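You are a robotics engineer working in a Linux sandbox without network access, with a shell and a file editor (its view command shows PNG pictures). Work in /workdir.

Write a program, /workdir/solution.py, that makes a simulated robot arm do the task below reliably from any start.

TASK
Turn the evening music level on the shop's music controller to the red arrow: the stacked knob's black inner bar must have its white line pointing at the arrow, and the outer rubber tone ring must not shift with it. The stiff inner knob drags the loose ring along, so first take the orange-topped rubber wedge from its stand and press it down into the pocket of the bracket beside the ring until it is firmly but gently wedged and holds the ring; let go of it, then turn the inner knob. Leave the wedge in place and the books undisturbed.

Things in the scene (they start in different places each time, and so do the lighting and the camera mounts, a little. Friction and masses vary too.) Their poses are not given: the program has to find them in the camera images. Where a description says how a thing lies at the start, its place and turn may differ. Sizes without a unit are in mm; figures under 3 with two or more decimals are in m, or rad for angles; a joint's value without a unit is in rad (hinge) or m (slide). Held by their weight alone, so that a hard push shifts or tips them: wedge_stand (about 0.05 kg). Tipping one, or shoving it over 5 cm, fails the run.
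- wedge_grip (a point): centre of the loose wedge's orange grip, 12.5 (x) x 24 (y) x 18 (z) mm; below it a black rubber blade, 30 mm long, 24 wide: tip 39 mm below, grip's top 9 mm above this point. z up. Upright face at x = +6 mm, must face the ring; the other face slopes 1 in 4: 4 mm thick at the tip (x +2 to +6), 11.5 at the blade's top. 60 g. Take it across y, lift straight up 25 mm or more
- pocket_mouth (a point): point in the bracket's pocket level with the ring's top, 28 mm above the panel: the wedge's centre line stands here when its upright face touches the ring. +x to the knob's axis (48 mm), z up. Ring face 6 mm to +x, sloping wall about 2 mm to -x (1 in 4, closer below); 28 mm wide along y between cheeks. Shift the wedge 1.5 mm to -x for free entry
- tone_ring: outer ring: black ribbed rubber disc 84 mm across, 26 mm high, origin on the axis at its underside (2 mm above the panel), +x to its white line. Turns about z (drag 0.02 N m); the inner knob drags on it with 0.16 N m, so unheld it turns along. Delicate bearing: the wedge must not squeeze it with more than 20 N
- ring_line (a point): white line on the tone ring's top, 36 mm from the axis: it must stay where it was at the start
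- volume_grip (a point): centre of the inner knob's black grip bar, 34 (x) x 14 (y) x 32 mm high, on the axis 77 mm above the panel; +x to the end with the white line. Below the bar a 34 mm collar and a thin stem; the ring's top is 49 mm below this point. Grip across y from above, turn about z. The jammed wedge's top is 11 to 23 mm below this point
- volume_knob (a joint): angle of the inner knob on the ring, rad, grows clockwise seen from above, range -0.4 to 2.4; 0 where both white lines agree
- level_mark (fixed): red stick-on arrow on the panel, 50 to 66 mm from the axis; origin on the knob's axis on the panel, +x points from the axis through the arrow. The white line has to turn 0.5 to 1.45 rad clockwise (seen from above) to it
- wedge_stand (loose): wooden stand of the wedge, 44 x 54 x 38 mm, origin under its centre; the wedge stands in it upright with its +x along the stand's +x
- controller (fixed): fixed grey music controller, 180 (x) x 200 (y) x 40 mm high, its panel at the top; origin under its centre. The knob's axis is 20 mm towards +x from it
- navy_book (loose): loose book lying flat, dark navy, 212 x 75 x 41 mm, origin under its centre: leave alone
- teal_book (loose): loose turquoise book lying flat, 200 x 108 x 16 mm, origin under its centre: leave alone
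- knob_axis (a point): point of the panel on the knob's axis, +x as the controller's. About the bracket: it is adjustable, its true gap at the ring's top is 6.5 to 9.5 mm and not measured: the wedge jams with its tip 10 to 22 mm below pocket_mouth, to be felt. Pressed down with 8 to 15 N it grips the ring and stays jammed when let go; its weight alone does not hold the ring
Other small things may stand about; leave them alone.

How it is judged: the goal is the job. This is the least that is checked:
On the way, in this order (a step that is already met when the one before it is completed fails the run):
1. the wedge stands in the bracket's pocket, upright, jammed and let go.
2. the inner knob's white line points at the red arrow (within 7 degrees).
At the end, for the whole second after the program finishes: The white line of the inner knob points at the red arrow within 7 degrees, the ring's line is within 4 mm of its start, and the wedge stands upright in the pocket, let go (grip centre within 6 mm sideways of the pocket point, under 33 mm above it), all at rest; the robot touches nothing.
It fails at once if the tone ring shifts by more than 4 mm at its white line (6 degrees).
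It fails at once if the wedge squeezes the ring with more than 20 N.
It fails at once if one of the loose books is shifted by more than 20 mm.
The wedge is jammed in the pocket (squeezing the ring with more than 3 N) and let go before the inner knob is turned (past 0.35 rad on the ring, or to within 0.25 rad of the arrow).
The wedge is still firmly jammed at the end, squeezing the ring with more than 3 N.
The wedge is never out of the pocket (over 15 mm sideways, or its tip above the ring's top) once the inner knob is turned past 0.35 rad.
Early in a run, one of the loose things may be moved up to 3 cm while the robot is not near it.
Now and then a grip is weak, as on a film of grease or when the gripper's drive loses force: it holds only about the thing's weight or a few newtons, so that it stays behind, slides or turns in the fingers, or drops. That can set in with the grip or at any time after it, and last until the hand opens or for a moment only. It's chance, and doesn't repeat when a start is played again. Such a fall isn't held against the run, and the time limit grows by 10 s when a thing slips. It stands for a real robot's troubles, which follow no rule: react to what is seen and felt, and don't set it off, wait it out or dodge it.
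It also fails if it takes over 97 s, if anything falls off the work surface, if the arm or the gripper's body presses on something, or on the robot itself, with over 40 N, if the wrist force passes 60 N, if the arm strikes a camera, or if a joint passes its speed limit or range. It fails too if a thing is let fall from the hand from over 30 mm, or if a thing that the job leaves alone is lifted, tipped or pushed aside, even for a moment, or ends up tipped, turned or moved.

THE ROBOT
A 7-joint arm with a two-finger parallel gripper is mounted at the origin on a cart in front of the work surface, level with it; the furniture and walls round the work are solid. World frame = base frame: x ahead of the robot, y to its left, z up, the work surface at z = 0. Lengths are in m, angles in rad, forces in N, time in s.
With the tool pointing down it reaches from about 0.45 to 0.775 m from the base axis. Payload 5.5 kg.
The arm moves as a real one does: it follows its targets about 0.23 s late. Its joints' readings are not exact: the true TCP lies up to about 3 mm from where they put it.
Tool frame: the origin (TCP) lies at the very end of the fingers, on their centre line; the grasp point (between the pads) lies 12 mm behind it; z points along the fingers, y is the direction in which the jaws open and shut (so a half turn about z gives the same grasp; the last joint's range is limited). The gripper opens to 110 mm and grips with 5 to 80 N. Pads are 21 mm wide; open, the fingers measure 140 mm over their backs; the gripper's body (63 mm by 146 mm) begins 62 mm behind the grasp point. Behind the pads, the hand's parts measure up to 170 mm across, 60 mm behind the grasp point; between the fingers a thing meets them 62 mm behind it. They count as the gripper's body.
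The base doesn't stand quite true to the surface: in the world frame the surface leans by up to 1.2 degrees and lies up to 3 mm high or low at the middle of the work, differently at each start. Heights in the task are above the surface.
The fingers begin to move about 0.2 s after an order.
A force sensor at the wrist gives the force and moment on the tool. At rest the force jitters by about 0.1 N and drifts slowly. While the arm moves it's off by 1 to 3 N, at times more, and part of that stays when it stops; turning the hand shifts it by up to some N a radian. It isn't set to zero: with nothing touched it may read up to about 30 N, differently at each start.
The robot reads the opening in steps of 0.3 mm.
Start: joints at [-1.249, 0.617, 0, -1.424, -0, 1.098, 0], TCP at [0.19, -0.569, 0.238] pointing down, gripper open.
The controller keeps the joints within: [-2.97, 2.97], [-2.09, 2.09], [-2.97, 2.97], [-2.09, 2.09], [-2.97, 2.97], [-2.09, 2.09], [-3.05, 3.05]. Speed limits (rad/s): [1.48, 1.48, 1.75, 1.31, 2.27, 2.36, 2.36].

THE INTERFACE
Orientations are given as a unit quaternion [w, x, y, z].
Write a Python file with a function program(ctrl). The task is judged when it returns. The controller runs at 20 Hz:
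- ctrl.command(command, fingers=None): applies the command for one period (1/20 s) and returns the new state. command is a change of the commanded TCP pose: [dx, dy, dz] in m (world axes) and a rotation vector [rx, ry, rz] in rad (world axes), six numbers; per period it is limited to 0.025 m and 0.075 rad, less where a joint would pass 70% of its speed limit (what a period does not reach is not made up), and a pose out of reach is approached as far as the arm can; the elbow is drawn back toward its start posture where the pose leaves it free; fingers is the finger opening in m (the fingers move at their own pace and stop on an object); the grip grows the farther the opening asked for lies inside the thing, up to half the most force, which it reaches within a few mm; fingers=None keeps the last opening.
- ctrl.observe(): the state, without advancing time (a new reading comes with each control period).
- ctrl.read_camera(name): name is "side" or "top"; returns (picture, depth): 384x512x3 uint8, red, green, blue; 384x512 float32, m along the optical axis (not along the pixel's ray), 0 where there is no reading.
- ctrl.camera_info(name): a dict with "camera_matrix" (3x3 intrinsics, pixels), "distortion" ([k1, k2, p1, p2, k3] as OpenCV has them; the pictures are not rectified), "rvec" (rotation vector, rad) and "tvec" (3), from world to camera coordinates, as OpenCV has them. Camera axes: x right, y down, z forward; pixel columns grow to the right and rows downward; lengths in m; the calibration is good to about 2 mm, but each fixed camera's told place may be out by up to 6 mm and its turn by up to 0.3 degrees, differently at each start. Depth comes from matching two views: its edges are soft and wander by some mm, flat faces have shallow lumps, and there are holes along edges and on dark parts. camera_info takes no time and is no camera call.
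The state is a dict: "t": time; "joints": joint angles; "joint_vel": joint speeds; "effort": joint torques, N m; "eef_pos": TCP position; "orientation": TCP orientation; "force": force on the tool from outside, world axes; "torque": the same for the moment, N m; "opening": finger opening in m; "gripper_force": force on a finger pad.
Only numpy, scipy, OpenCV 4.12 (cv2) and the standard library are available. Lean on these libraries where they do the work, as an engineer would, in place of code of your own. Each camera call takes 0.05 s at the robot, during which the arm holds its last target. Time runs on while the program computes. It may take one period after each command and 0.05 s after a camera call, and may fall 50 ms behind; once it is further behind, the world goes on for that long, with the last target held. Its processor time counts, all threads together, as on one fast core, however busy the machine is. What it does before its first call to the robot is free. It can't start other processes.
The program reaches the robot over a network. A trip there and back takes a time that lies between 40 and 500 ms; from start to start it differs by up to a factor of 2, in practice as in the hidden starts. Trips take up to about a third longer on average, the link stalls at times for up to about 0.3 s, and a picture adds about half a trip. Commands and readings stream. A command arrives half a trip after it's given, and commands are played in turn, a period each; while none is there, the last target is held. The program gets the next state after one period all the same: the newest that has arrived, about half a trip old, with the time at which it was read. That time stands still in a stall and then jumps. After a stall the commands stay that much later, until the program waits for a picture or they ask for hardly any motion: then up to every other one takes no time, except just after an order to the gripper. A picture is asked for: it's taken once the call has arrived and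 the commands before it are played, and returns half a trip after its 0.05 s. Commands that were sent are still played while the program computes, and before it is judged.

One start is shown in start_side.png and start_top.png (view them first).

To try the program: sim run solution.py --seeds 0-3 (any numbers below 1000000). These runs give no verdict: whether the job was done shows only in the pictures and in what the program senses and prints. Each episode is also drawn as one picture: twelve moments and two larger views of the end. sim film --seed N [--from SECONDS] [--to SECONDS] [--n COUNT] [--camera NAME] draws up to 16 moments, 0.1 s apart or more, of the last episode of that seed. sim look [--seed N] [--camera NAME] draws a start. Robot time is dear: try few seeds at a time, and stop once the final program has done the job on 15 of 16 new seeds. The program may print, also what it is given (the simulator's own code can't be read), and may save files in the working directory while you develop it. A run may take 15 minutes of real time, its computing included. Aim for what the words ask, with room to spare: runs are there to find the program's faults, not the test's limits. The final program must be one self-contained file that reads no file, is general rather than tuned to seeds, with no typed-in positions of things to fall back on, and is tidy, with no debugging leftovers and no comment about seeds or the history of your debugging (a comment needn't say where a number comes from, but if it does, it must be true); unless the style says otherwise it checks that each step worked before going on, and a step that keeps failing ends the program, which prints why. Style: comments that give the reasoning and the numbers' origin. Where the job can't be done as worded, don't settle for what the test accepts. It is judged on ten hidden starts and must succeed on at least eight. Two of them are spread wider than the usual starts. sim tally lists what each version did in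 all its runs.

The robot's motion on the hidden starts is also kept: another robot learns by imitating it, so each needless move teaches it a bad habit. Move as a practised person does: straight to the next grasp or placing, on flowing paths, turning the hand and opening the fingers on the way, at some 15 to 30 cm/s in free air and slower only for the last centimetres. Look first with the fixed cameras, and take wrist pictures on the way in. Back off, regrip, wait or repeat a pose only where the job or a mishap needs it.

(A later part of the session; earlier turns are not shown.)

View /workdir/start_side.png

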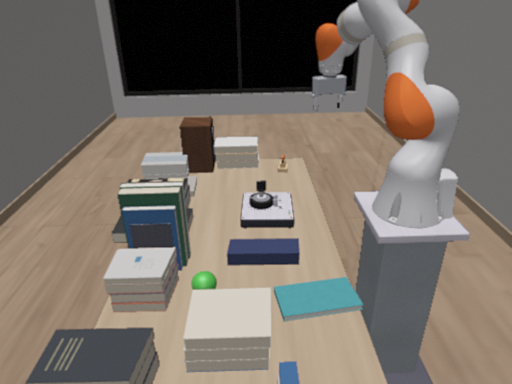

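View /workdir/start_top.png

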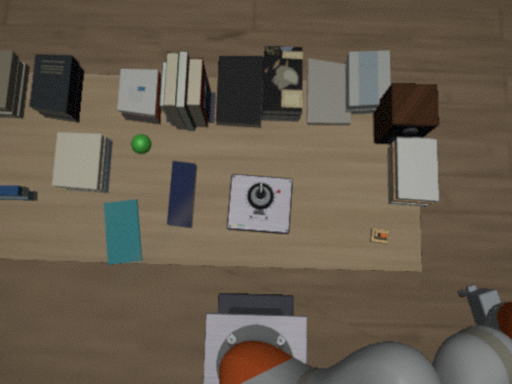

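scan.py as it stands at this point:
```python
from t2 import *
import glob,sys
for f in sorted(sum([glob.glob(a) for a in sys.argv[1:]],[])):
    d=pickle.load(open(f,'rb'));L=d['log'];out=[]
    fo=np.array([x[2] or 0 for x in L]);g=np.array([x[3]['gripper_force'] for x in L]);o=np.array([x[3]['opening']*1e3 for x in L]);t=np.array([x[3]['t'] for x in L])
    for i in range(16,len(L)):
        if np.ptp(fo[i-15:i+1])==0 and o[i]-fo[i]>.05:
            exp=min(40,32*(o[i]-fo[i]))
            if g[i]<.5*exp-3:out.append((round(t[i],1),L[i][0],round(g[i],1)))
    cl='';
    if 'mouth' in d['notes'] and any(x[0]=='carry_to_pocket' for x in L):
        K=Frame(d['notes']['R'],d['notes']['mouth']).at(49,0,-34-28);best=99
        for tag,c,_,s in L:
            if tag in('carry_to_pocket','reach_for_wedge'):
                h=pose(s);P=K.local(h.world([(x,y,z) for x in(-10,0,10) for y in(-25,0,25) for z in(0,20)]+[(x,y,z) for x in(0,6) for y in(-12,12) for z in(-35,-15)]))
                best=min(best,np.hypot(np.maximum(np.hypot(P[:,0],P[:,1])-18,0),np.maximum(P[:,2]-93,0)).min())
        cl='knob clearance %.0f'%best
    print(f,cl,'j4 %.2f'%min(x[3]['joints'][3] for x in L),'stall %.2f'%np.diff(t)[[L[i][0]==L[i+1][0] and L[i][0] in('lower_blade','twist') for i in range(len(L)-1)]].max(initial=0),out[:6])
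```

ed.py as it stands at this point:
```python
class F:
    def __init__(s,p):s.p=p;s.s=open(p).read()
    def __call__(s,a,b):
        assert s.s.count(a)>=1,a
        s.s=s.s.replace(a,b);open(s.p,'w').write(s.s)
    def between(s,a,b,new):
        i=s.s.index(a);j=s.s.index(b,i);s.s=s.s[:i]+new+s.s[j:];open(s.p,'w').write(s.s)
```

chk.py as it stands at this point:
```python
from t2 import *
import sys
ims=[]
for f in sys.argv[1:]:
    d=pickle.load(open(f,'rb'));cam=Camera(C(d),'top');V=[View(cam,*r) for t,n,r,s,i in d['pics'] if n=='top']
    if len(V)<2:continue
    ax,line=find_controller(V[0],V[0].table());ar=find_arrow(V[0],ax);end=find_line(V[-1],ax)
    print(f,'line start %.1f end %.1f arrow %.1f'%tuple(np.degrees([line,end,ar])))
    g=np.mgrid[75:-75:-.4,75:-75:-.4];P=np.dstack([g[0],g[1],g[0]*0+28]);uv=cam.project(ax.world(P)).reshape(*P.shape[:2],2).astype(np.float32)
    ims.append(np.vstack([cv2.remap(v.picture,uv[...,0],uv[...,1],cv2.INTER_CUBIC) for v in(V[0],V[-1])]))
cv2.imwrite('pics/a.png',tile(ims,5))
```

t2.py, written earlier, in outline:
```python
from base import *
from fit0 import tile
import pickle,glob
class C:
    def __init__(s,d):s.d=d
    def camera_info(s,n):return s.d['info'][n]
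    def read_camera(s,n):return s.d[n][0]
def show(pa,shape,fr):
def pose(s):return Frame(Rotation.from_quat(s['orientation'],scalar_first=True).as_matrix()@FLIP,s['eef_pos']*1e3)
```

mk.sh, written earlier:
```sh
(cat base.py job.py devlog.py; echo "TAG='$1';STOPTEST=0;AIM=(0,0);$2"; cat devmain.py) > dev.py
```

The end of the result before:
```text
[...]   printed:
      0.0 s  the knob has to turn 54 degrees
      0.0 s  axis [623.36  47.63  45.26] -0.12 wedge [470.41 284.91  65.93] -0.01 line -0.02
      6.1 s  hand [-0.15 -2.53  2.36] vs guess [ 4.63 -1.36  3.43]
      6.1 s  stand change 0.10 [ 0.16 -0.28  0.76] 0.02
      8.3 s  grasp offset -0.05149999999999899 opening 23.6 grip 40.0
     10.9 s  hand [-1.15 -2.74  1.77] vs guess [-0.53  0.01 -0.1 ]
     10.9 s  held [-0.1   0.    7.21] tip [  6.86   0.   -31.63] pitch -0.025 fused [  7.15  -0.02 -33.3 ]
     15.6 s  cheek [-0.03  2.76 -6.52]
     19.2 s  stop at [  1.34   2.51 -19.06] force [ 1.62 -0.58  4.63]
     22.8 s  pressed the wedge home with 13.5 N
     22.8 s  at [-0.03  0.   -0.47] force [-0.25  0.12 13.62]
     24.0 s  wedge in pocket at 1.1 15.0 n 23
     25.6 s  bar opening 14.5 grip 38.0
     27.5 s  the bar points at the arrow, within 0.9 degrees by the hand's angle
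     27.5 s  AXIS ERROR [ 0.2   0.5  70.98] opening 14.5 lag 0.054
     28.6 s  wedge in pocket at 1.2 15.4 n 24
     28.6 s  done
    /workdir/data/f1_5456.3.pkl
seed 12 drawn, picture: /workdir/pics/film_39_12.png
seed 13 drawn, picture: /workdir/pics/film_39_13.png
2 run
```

```bash
cd /workdir && export OMP_NUM_THREADS=1; python3 scan.py 'data/f1*'; python3 - <<'E'
from ed import F
j=F('job.py')
j("max(0.0025 * (PRESS - pressed), 0.007)","max(0.003 * (PRESS - pressed), 0.009)")
j("11 < height < 36:  # jammed, it is 17 to 29 mm up","8 < height < 38:  # jammed, it is 17 to 29 mm up; this reading may be 4 mm out")
E
sh mk.sh f2 "AIM=(2.3,0)" && sim run dev.py --seeds 14; sh mk.sh f3 "AIM=(-3.5,0)" && sim run dev.py --seeds 15;  sh mk.sh f4 "DROP=lambda j:j.arm.fingers>23 and j.is_over_pocket()" && sim run dev.py --seeds 16; python3 chk.py data/f[1-4]*
```

View /workdir/pics/a.png

```text
data/f1_5456.3.pkl knob clearance 40 j4 -1.70 stall 0.05 []
data/f1_5521.0.pkl knob clearance 22 j4 -2.01 stall 0.05 []
seed 14: ran (30.33 s, 0.58 s of it while the program computed)
  peaks (forces smoothed over 0.04 s; joint_speed as a share of its limit): {'wrist_N': 14.49, 'joint_speed': 0.5}
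  printed:
      0.0 s  the knob has to turn 61 degrees
      0.0 s  axis [517.41  73.05  38.89] 0.18 wedge [ 603.75 -202.83   59.79] 0.64 line -0.20
      4.3 s  hand [ 7.04 -6.36 -3.33] vs guess [ 2.77 -2.77 -1.32]
      4.3 s  stand change 0.26 [-0.51 -2.14 -0.21] 0.01
      6.5 s  grasp offset 0.32949999999999946 opening 23.6 grip 40.0
      9.1 s  hand [ 6.45 -5.84 -3.54] vs guess [-0.08  0.21 -0.43]
      9.1 s  held [0.89 0.   7.09] tip [  8.03   0.   -31.71] pitch -0.029 fused [  7.85  -0.02 -33.36]
     11.3 s  stop at [-0.01  0.    0.46] force [-0.48  0.03  3.29]
     11.3 s  the blade met the pocket's rim
     12.9 s  hand [ 6.53 -5.81 -3.95] vs guess [ 0.02  0.22 -0.8 ]
     12.9 s  held [0.65 0.   6.08] tip [  8.14   0.   -32.67] pitch -0.038 fused [  8.01  -0.01 -33.87]
     16.8 s  cheek [-0.02  2.26 -6.49]
     18.9 s  stop at [  0.22   2.07 -14.73] force [1.16 0.01 4.69]
     20.7 s  pressed the wedge home with 13.4 N
     20.7 s  at [-0.06  0.   -0.24] force [-0.03 -0.17 13.79]
     21.9 s  wedge in pocket at -0.3 23.7 n 23
     23.3 s  bar opening 14.2 grip 38.9
     25.2 s  the bar points at the arrow, within 1.0 degrees by the hand's angle
     25.2 s  AXIS ERROR [-0.03  0.04 70.98] opening 14.2 lag 0.041
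     26.3 s  wedge in pocket at -0.3 23.7 n 23
     26.3 s  done
    /workdir/data/f2_5642.4.pkl
seed 14 drawn, picture: /workdir/pics/film_40_14.png
1 run
seed 15: ran (46.7 s, 0.85 s of it while the program computed)
  peaks (forces smoothed over 0.04 s; joint_speed as a share of its limit): {'wrist_N': 15.77, 'joint_speed': 0.4}
  printed:
      0.0 s  the knob has to turn 43 degrees
      0.0 s  axis [531.    -4.64  37.26] -0.23 wedge [452.75 332.53  60.92] -0.42 line -0.21
      6.3 s  hand [ 0.89  1.36 -4.54] vs guess [ 1.74  0.94 -2.51]
      6.3 s  stand change 0.28 [ 1.36 -1.08 -0.42] 0.02
      8.6 s  grasp offset -0.0 opening 23.6 grip 29.6
     11.4 s  hand [-0.09  2.31 -4.29] vs guess [-0.53  0.87  0.04]
     11.4 s  held [-0.56  0.    6.68] tip [  7.46   0.   -31.96] pitch -0.052 fused [  7.5   -0.02 -33.46]
     13.8 s  stop at [0.01 0.   0.71] force [-0.48 -0.12  4.56]
     13.8 s  the blade met the pocket's rim
     15.5 s  hand [-0.2   1.71 -4.79] vs guess [-0.11 -0.03 -0.65]
     15.5 s  held [0.14 0.   6.14] tip [  7.71   0.   -32.59] pitch -0.040 fused [  7.74  -0.01 -33.76]
     18.2 s  stop at [ 0.01 -0.   -0.24] force [-0.86 -0.21  6.53]
     18.2 s  the blade met the pocket's rim
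     19.9 s  hand [-0.24  1.96 -4.76] vs guess [-0.07  0.25 -0.49]
     19.9 s  held [-0.2  0.   9.2] tip [  7.35   0.   -29.52] pitch -0.040 fused [  7.31  -0.   -30.11]
     22.0 s  stop at [0.05 0.01 1.97] force [-0.08 -0.19  3.63]
     22.0 s  the blade met the pocket's rim
     23.7 s  hand [-0.29  1.65 -4.98] vs guess [-0.09 -0.12 -0.6 ]
     23.7 s  held [-0.1   0.    7.29] tip [  7.86   0.   -31.36] pitch -0.051 fused [  7.88  -0.02 -33.26]
     26.5 s  stop at [ 0.01  0.01 -0.63] force [-0.93  0.18  6.85]
     26.5 s  the blade met the pocket's rim
     28.1 s  hand [-0.27  2.03 -4.77] vs guess [-0.03  0.33 -0.4 ]
     28.1 s  held [-0.19  0.    9.33] tip [  7.28   0.   -29.42] pitch -0.038 fused [  7.25  -0.   -30.05]
     32.7 s  cheek [ 0.22  1.99 -6.44]
     35.0 s  stop at [  2.1    1.75 -13.67] force [0.36 0.   3.96]
     37.0 s  pressed the wedge home with 13.8 N
     37.0 s  at [-0.06 -0.02 -0.24] force [-0.15 -0.01 14.28]
     38.2 s  wedge in pocket at 0.8 23.0 n 23
     39.8 s  bar opening 13.9 grip 39.7
     41.4 s  the bar points at the arrow, within 1.0 degrees by the hand's angle
     41.4 s  AXIS ERROR [ 0.04  0.38 70.99] opening 13.9 lag 0.027
     42.5 s  wedge in pocket at 0.8 23.0 n 23
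     42.5 s  done
    /workdir/data/f3_5520.6.pkl
seed 15 drawn, picture: /workdir/pics/film_41_15.png
1 run
seed 16: ran (36.77 s, 0.47 s of it while the program computed)
  peaks (forces smoothed over 0.04 s; joint_speed as a share of its limit): {'wrist_N': 14.46, 'joint_speed': 0.37}
  printed:
      0.0 s  the knob has to turn 53 degrees
      0.0 s  axis [650.74 -97.76  46.87] -0.08 wedge [396.24 310.74  61.72] 0.09 line -0.09
      5.9 s  hand [ 5.17 -4.45 -1.09] vs guess [ 0.92 -3.95  1.77]
      5.9 s  stand change 0.78 [-0.45  2.66 -0.67] -0.00
      8.1 s  grasp offset 2.7619999999999987 opening 23.6 grip 40.0
     11.3 s  hand [ 4.56 -6.63 -0.82] vs guess [-1.12 -1.83  0.35]
     11.3 s  held [0.49 0.   8.48] tip [  8.05   0.   -30.25] pitch -0.040 fused [  7.83  -0.03 -32.69]
    dev drop
     13.2 s  the wedge has slipped from the fingers
     14.2 s  wedge in pocket at 1.9 29.2 n 27
     16.5 s  grasp offset 0.5380000000000003 opening 23.6 grip 30.7
     18.0 s  hand [ 4.5  -5.57 -0.45] vs guess [-0.28  0.47 -0.35]
     18.0 s  held [ 1.49  0.   -1.61] tip [  8.51   0.   -40.44] pitch -0.026 fused [  8.21   0.   -40.79]
     22.1 s  cheek [ 0.53  2.62 -6.47]
     24.7 s  stop at [  2.53   2.47 -15.89] force [-0.08  0.06  4.73]
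     27.5 s  pressed the wedge home with 13.4 N
     27.5 s  at [-0.1   0.1  -0.27] force [-0.17  0.4  13.58]
     28.6 s  wedge in pocket at 1.8 28.3 n 24
     30.0 s  bar opening 14.5 grip 35.6
     31.7 s  the bar points at the arrow, within 0.9 degrees by the hand's angle
     31.7 s  AXIS ERROR [ 0.3   1.24 71.  ] opening 14.2 lag 0.041
     32.9 s  wedge in pocket at 1.8 28.3 n 24
     32.9 s  done
    /workdir/data/f4_5414.8.pkl
seed 16 drawn, picture: /workdir/pics/film_42_16.png
1 run
data/f1_5456.3.pkl line start -1.2 end -54.8 arrow -55.4
data/f1_5521.0.pkl line start 2.1 end -59.1 arrow -61.6
data/f2_5642.4.pkl line start -11.7 end -69.8 arrow -72.6
data/f3_5520.6.pkl line start -11.9 end -54.7 arrow -55.3
data/f4_5414.8.pkl line start -4.9 end -60.1 arrow -58.2
```

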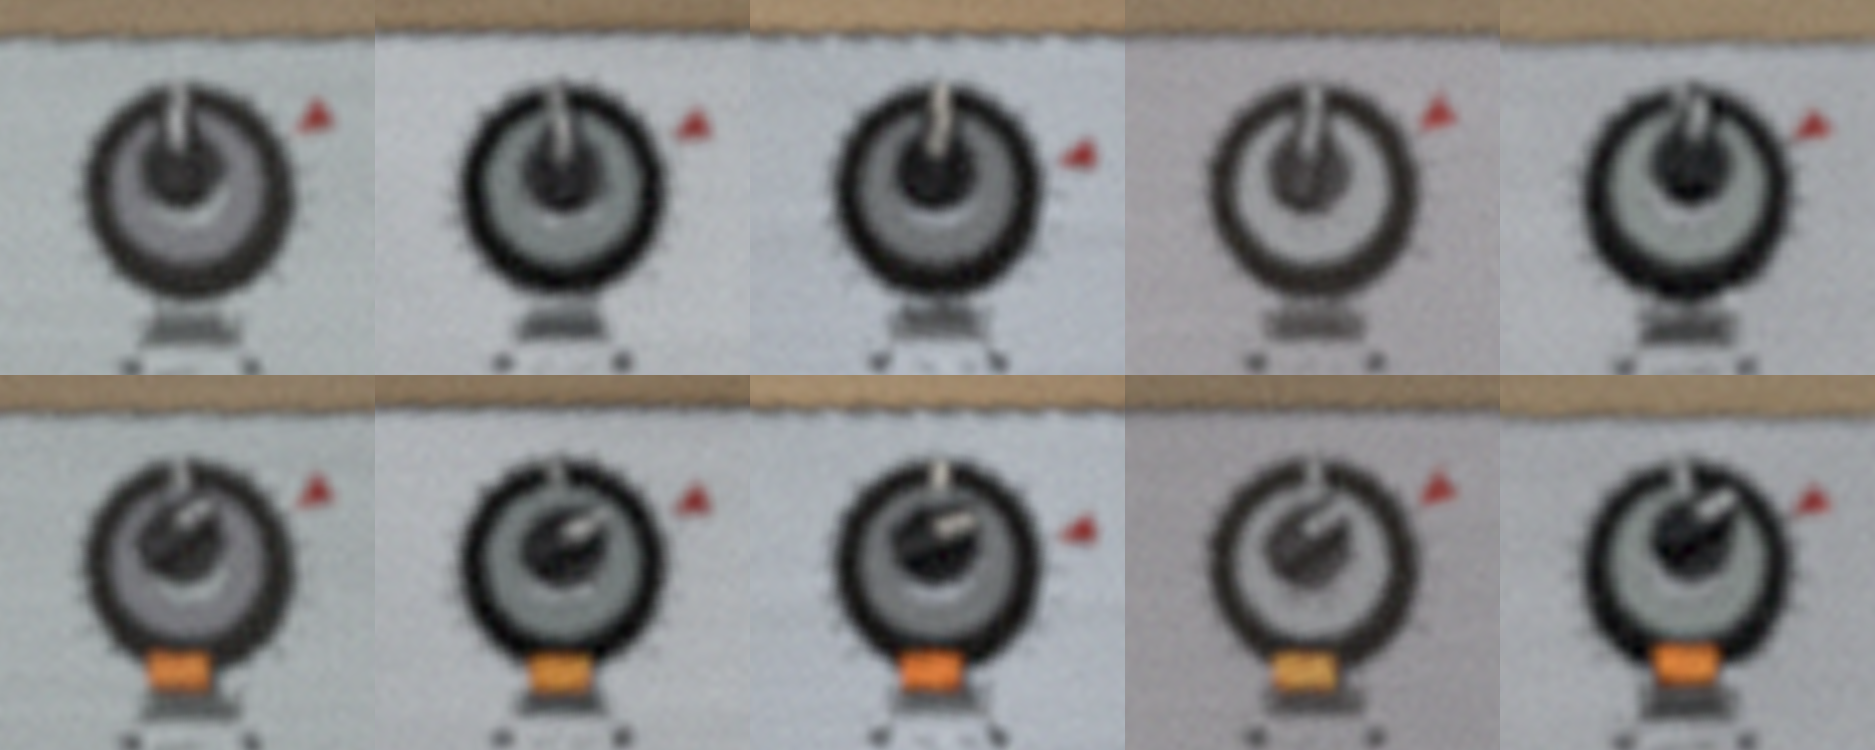

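```bash
cd /workdir && export OMP_NUM_THREADS=1; python3 - <<'E'
from ed import F
j=F('job.py')
j("this reading may be 4 mm out","shading puts this reading up to 6 mm out")
m=F('devmain.py')
m("DROPPED=[]","""def FAKE(j):
    o=j.look_around
    def la():
        o();j.survey.sightings=[(a,'w2',p+[-20,20,0],d,s) if t=='wedge' else (a,t,p,d,s) for a,t,p,d,s in j.survey.sightings];j.wedge_name='w2';j.wedge_yaw+=.2
    j.look_around=la
def WEAK(j):
    FAKE(j);o=j.arm.step;n=[0,0]
    def st(target=None,fingers=None):
        if j.arm.ctrl.tag=='twist' and not n[1]:
            n[0]+=1
            if n[0]>12:fingers=19;n[1]=1
        o(target,fingers)
    j.arm.step=st
DROPPED=[]""")
m("j.arm.hold(.4,fingers=23.8)","j.arm.hold(.4,fingers=23.8) if j.is_over_pocket() else j.arm.hold(.1)")
E
sh mk.sh f5 "PRE=lambda j:WEAK(j)" && sim run dev.py --seeds 17; sh mk.sh f6 "DROP=lambda j:True" && sim run dev.py --seeds 18;  python3 chk.py data/f[56]*
```

View /workdir/pics/a.png

```text
seed 17: ran (31.9 s, 0.52 s of it while the program computed)
  peaks (forces smoothed over 0.04 s; joint_speed as a share of its limit): {'wrist_N': 14.86, 'joint_speed': 0.41}
  printed:
      0.0 s  the knob has to turn 53 degrees
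      0.0 s  axis [531.69   5.09  39.97] -0.07 wedge [ 485.79 -169.12   54.93] 0.29 line -0.13
      4.3 s  hand [-2.07 -5.73  3.95] vs guess [-3.57 -2.99 -0.1 ]
      4.3 s  stand change 0.14 [ 20.71 -20.74   0.28] -0.16
      4.3 s  the wedge stands 29 mm from where it was
      6.7 s  grasp offset 0.815999999999999 opening 23.6 grip 40.0
      9.0 s  hand [-0.99 -5.08  3.8 ] vs guess [0.83 0.37 0.07]
      9.0 s  held [-0.14  0.    6.17] tip [  7.89   0.   -32.47] pitch -0.052 fused [  8.15  -0.01 -33.62]
     13.1 s  cheek [-0.    1.56 -6.41]
     16.4 s  stop at [  1.48   1.4  -18.46] force [0.09 0.21 4.81]
     19.3 s  pressed the wedge home with 13.7 N
     19.3 s  at [-0.06  0.08 -0.43] force [ 0.28  0.12 14.  ]
     20.5 s  wedge in pocket at -0.0 20.0 n 23
     21.9 s  bar opening 14.2 grip 39.0
     23.0 s  the grip on the knob is weak: gripping again
     25.7 s  bar opening 13.9 grip 31.6
     26.7 s  the bar points at the arrow, within 1.1 degrees by the hand's angle
     26.7 s  AXIS ERROR [ 0.17  0.84 70.99] opening 13.9 lag 0.027
     27.8 s  wedge in pocket at -0.0 20.0 n 23
     27.8 s  done
    /workdir/data/f5_5344.4.pkl
seed 17 drawn, picture: /workdir/pics/film_43_17.png
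1 run
seed 18: ran (32.51 s, 0.55 s of it while the program computed)
  peaks (forces smoothed over 0.04 s; joint_speed as a share of its limit): {'wrist_N': 14.52, 'joint_speed': 0.43}
  printed:
      0.0 s  the knob has to turn 40 degrees
      0.0 s  axis [500.79  -1.99  34.53] -0.21 wedge [ 510.27 -192.85   51.36] 0.15 line -0.31
      4.7 s  hand [ 0.74  1.94 -3.25] vs guess [ 1.69  2.68 -6.53]
      4.7 s  stand change 0.08 [-0.05  0.05  0.22] -0.00
      6.8 s  grasp offset -0.0 opening 23.6 grip 40.0
    dev drop
      7.4 s  the wedge has slipped from the fingers
      9.2 s  hand [ 1.37  3.08 -2.82] vs guess [0.68 1.   0.09]
      9.2 s  stand change 0.09 [ 0.14 -1.16  0.02] 0.00
     11.5 s  grasp offset -0.0 opening 23.6 grip 40.0
     14.0 s  hand [ 1.97  2.01 -2.55] vs guess [ 1.04 -0.24  0.18]
     14.0 s  held [-0.56  0.    6.46] tip [  6.17   0.   -32.42] pitch -0.019 fused [  6.95  -0.02 -33.51]
     18.2 s  cheek [ 0.04  1.02 -5.86]
     19.5 s  stop at [ 0.49  0.82 -9.52] force [ 1.32 -0.02  4.31]
     22.8 s  pressed the wedge home with 13.4 N
     22.8 s  at [-0.06  0.02 -0.68] force [ 0.28  0.   13.84]
     24.0 s  wedge in pocket at 0.2 29.2 n 19
     25.6 s  bar opening 14.2 grip 38.9
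     27.1 s  the bar points at the arrow, within 0.8 degrees by the hand's angle
     27.1 s  AXIS ERROR [ 0.02  0.06 70.99] opening 14.2 lag 0.041
     28.3 s  wedge in pocket at 0.2 29.2 n 19
     28.3 s  done
    /workdir/data/f6_5506.6.pkl
seed 18 drawn, picture: /workdir/pics/film_44_18.png
1 run
data/f5_5344.4.pkl line start -7.4 end -58.9 arrow -60.2
data/f6_5506.6.pkl line start -17.5 end -54.7 arrow -57.1
```

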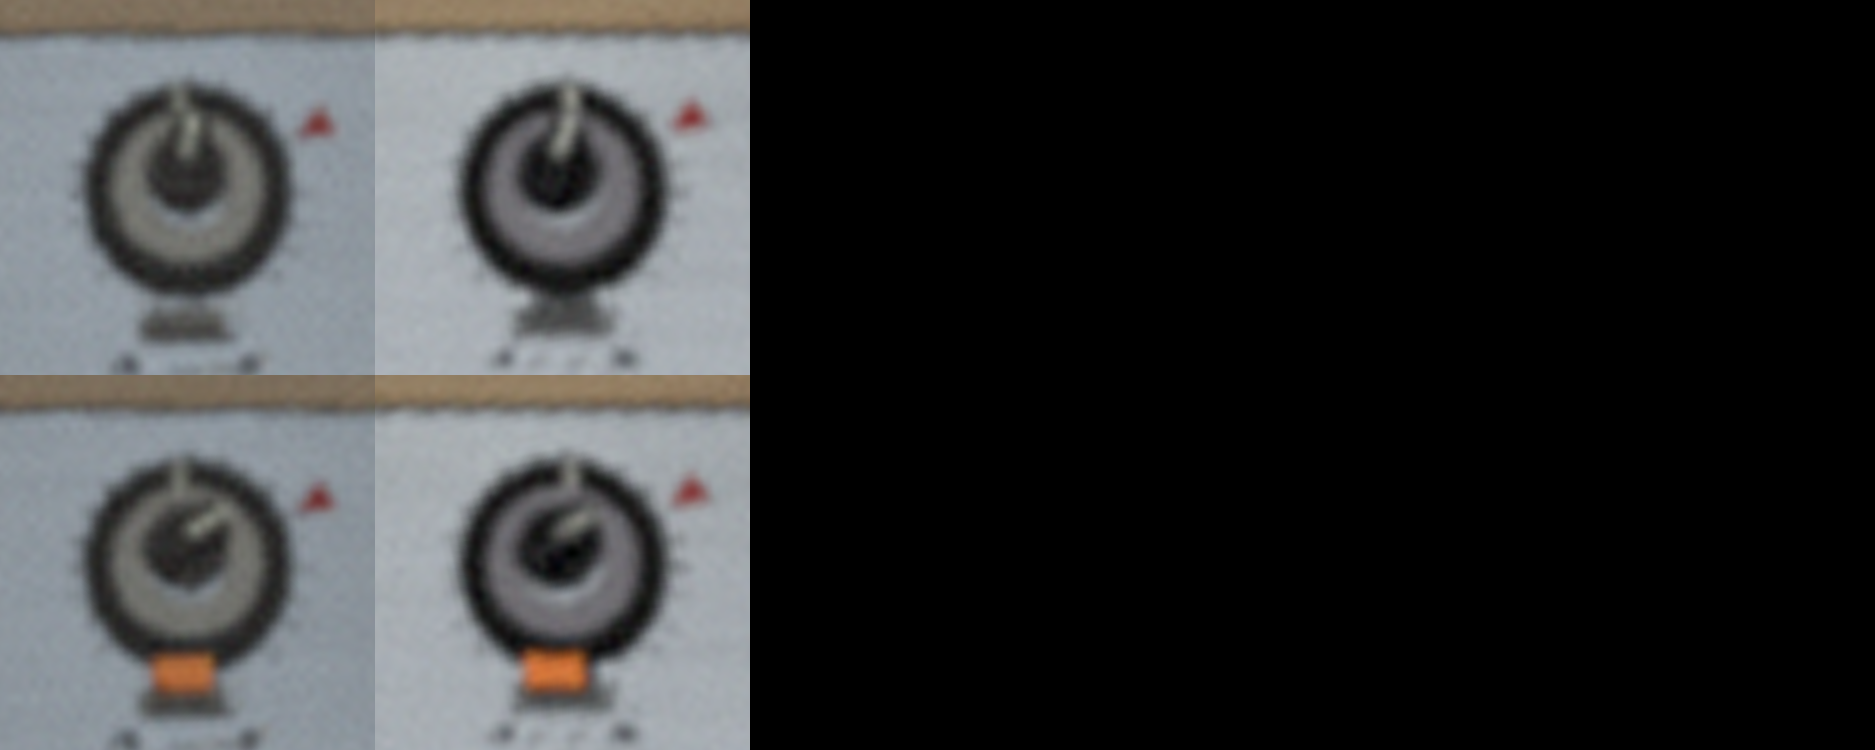

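```bash
cd /workdir && export OMP_NUM_THREADS=1; cat > t5.py <<'E'
from t2 import *
ims=[]
for f in sorted(glob.glob('data/e8*')+glob.glob('data/f*')):
    d=pickle.load(open(f,'rb'));top,side=Camera(C(d),'top'),Camera(C(d),'side')
    S=[View(side,*r) for t,n,r,s,i in d['pics'] if n=='side'];T=[View(top,*r) for t,n,r,s,i in d['pics'] if n=='top']
    ax,line=find_controller(T[0],T[0].table());ar=find_arrow(T[0],ax);end=find_line(T[-1],ax);Ts=S[0].table()
    a2,_=fit_on_table(S[0],controller_shape(line),Ts.at(*Ts.local(ax.p)[:2],40,ax.yaw),[(x,y,0) for x in(-10,0,10) for y in(-15,0,15)])
    o=[]
    for g in(0,.3):
        pa=Patch(S[-1],bar_shape(ar+g),a2)
        o.append(refine(lambda a:pa.difference(controller_shape(a[0]),a2),[ar+g],[.08])[0][0])
    print(f,np.degrees(np.array([end,*o,find_line(S[-1],a2)])-ar).round(1))
    ims.append(cv2.resize(S[-1].picture[int(side.project(a2.p)[0,1])-50:,int(side.project(a2.p)[0,0])-30:][:65,:60],None,fx=5,fy=5,interpolation=0))
cv2.imwrite('pics/a.png',tile(ims,7))
E
python3 t5.py
```

View /workdir/pics/a.png

```text
data/e8_5344.4.pkl [  0.9  -4.7  -5.3 -95.3]
data/e8_5414.8.pkl [   2.1   -1.1    5.5 -101. ]
data/e8_5456.3.pkl [ 1.9 -2.9 -3.2 -3. ]
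data/e8_5491.6.pkl [ 0.9 -3.4 -3.6 -3.4]
data/e8_5506.6.pkl [ 2.6  0.4  1.5 -0.3]
data/e8_5512.3.pkl [  2.8  -3.7  -2.4 -72.8]
data/e8_5520.6.pkl [  1.7 -11.6  -9.  -10.2]
data/e8_5521.0.pkl [ 3.2 -3.2 -3.4 -3.6]
data/e8_5583.8.pkl [ 2.1 -2.1 -2.1 -2.1]
data/e8_5618.4.pkl [   2.9   -0.5   -1.4 -103.9]
data/e8_5642.4.pkl [ 3.9 -4.9 -5.2 -4.9]
data/e8_5775.9.pkl [ 3.4 -4.5 -4.8 -4.4]
data/f1_5456.3.pkl [ 0.7 -4.  -4.4 -3.8]
data/f1_5521.0.pkl [ 2.5 -3.8 -4.3 -3.6]
data/f2_5642.4.pkl [ 2.8 -5.7 -6.1 -5.6]
data/f3_5520.6.pkl [  0.6 -13.5 -11.  -13.6]
data/f4_5414.8.pkl [  -1.9   -2.7   -0.2 -101.3]
data/f5_5344.4.pkl [  1.3  -5.6  -6.  -95.4]
data/f6_5506.6.pkl [ 2.3 -1.3  1.5 -1.3]
```

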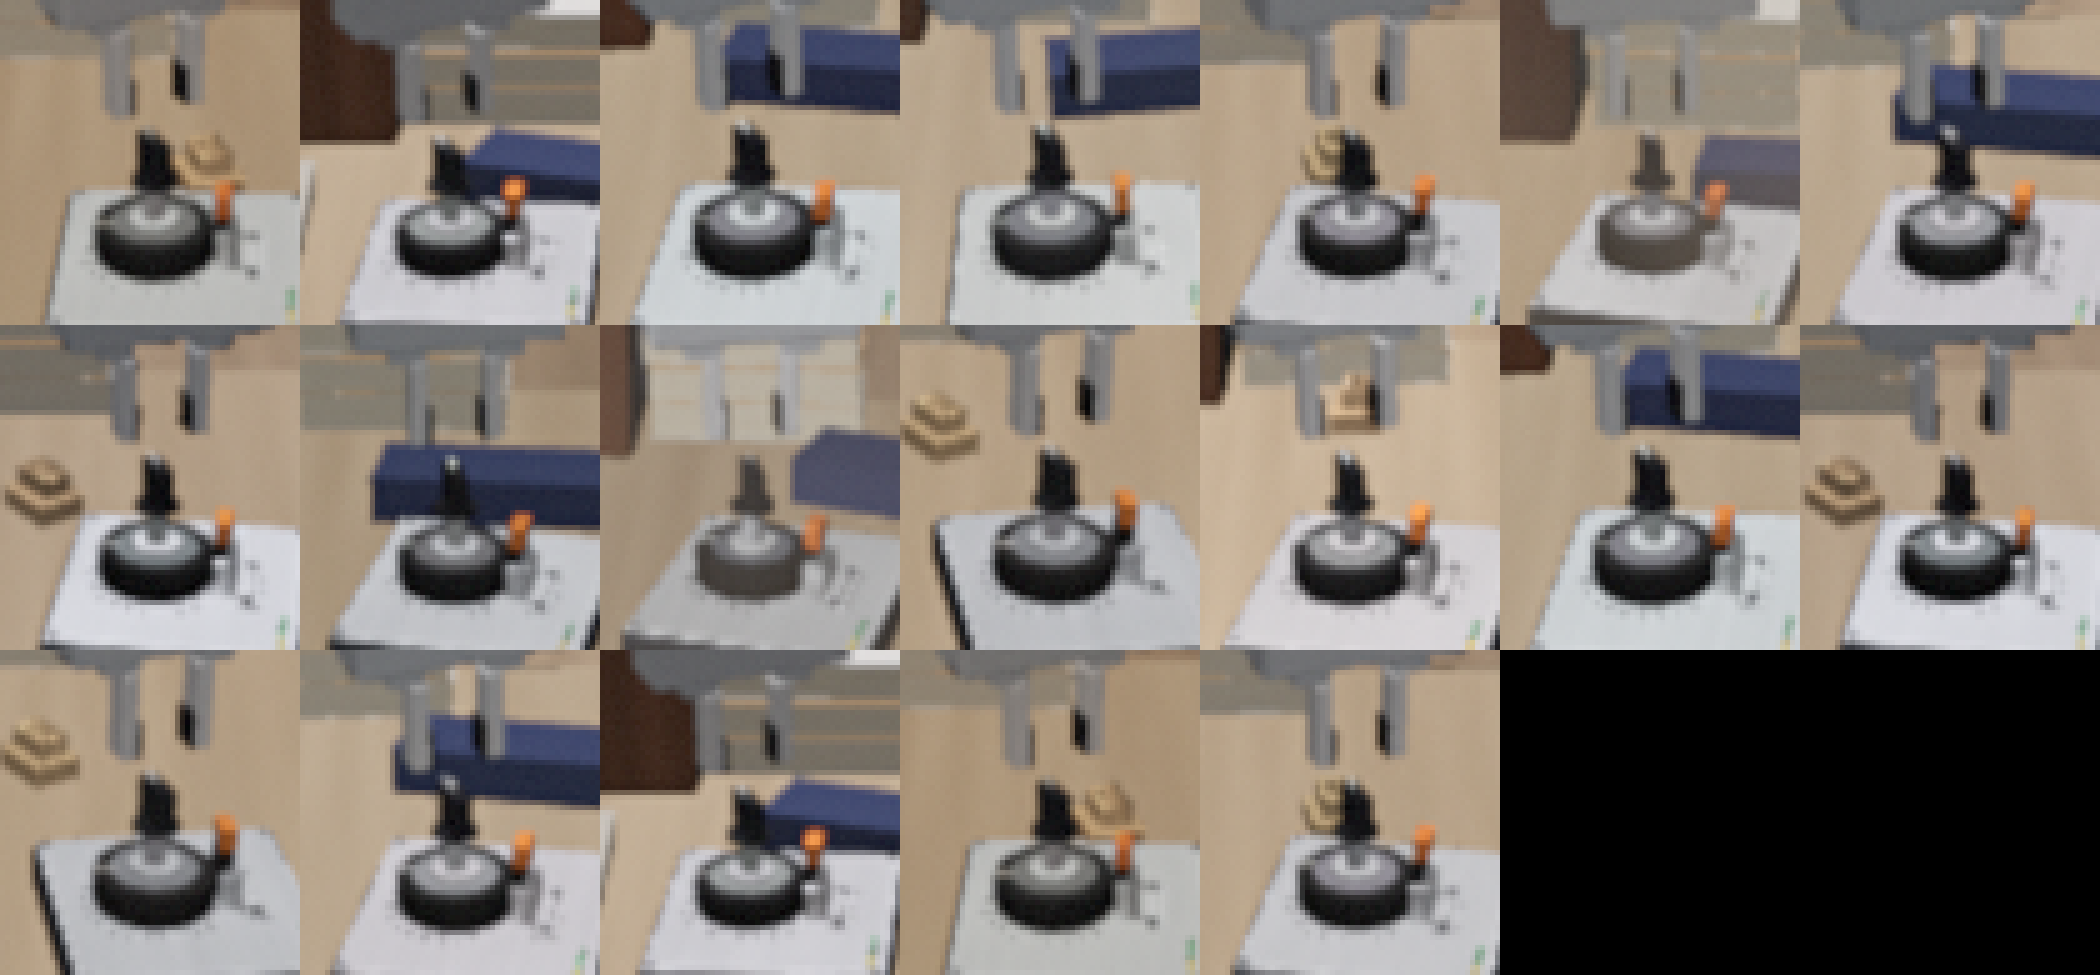

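```bash
cd /workdir && export OMP_NUM_THREADS=1; cat > t6.py <<'E'
from t2 import *
ims=[]
for f in sorted(glob.glob('data/e8*')+glob.glob('data/e7*')):
    d=pickle.load(open(f,'rb'));top,side=Camera(C(d),'top'),Camera(C(d),'side')
    S=[View(side,*r) for t,n,r,s,i in d['pics'] if n=='side'];T=[View(top,*r) for t,n,r,s,i in d['pics'] if n=='top']
    w=find_wedge(T[0],T[0].table());o=[]
    for v in(T[0],S[0]):
        u,vv=v.camera.project(w.p)[0].astype(int);P=v.picture[vv-8:vv+8,u-8:u+8].reshape(-1,3);k=np.argsort(P[:,2]/P[:,0]-P[:,0]/1000)[:12]
        o+=[P[k].mean(0).round(),'wood',np.median(P,0),'dark',np.percentile(v.picture.reshape(-1,3),1,axis=0),int(v.orange_near(w.p,40).sum()),'|']
    print(f[5:-4],*o)
    if '5512' in f or '5618' in f:ims+=[S[0].picture,T[0].picture]
cv2.imwrite('pics/a.png',tile(ims,2))
E
python3 t6.py
```

View /workdir/pics/a.png

```text
e7_5330.3 [201. 108.  52.] wood [150.  124.5  92. ] dark [27. 24. 16.] 45 | [198. 118.  58.] wood [184.5 156.  121. ] dark [0. 0. 0.] 40 |
e7_5441.2 [206. 111.  56.] wood [157. 131. 101.] dark [30. 25. 18.] 40 | [172. 104.  60.] wood [158.5 137.  116. ] dark [0. 0. 0.] 17 |
e7_5488.7 [215. 116.  56.] wood [169. 130.  99.] dark [31. 26. 18.] 44 | [190. 114.  57.] wood [180.  160.5 136. ] dark [0. 0. 0.] 23 |
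e7_5653.5 [222. 127.  65.] wood [154.  130.   99.5] dark [33. 28. 20.] 43 | [202. 123.  61.] wood [176.  155.5 131. ] dark [0. 0. 0.] 41 |
e8_5344.4 [177. 102.  56.] wood [131. 111.  84.] dark [34. 31. 26.] 38 | [163.  88.  43.] wood [166. 142. 113.] dark [0. 0. 0.] 24 |
e8_5414.8 [210. 123.  58.] wood [149. 128.  95.] dark [30. 25. 19.] 43 | [213. 130.  66.] wood [191. 170. 146.] dark [0. 0. 0.] 42 |
e8_5456.3 [194. 120.  61.] wood [143. 119.  91.] dark [39. 35. 27.] 34 | [196. 117.  57.] wood [182.5 162.  138. ] dark [0. 0. 0.] 43 |
e8_5491.6 [178.  99.  47.] wood [132. 108.  78.] dark [32. 30. 20.] 47 | [170. 105.  53.] wood [184. 165. 141.] dark [0. 0. 0.] 37 |
e8_5506.6 [203. 110.  55.] wood [144. 116.  83.] dark [29. 24. 16.] 48 | [180. 107.  59.] wood [181.  160.  134.5] dark [0. 0. 0.] 15 |
e8_5512.3 [215. 121.  67.] wood [166.5 137.  106. ] dark [36. 32. 21.] 39 | [209. 131.  77.] wood [186. 164. 136.] dark [1. 0. 0.] 44 |
e8_5520.6 [195. 130.  67.] wood [138. 118.  90.] dark [39. 35. 28.] 39 | [202. 124.  60.] wood [187. 168. 144.] dark [0. 0. 0.] 45 |
e8_5521.0 [192. 127.  61.] wood [134.  112.   80.5] dark [25. 21. 14.] 41 | [150.  87.  40.] wood [173.5 153.5 130. ] dark [0. 0. 0.] 21 |
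e8_5583.8 [193. 111.  60.] wood [139.  117.5  92. ] dark [32. 28. 23.] 38 | [167.  95.  44.] wood [168. 148. 123.] dark [0. 0. 0.] 36 |
e8_5618.4 [176.  92.  43.] wood [148.5 122.   94. ] dark [28. 24. 19.] 42 | [200. 126.  74.] wood [163. 144. 121.] dark [0. 0. 0.] 41 |
e8_5642.4 [199. 110.  55.] wood [159. 131.  96.] dark [30. 26. 17.] 42 | [151.  86.  41.] wood [180.5 159.  134. ] dark [0. 0. 0.] 24 |
e8_5775.9 [182. 118.  55.] wood [133.  111.5  76. ] dark [37. 28. 18.] 41 | [203. 130.  77.] wood [150. 142. 128.] dark [0. 0. 0.] 16 |
```

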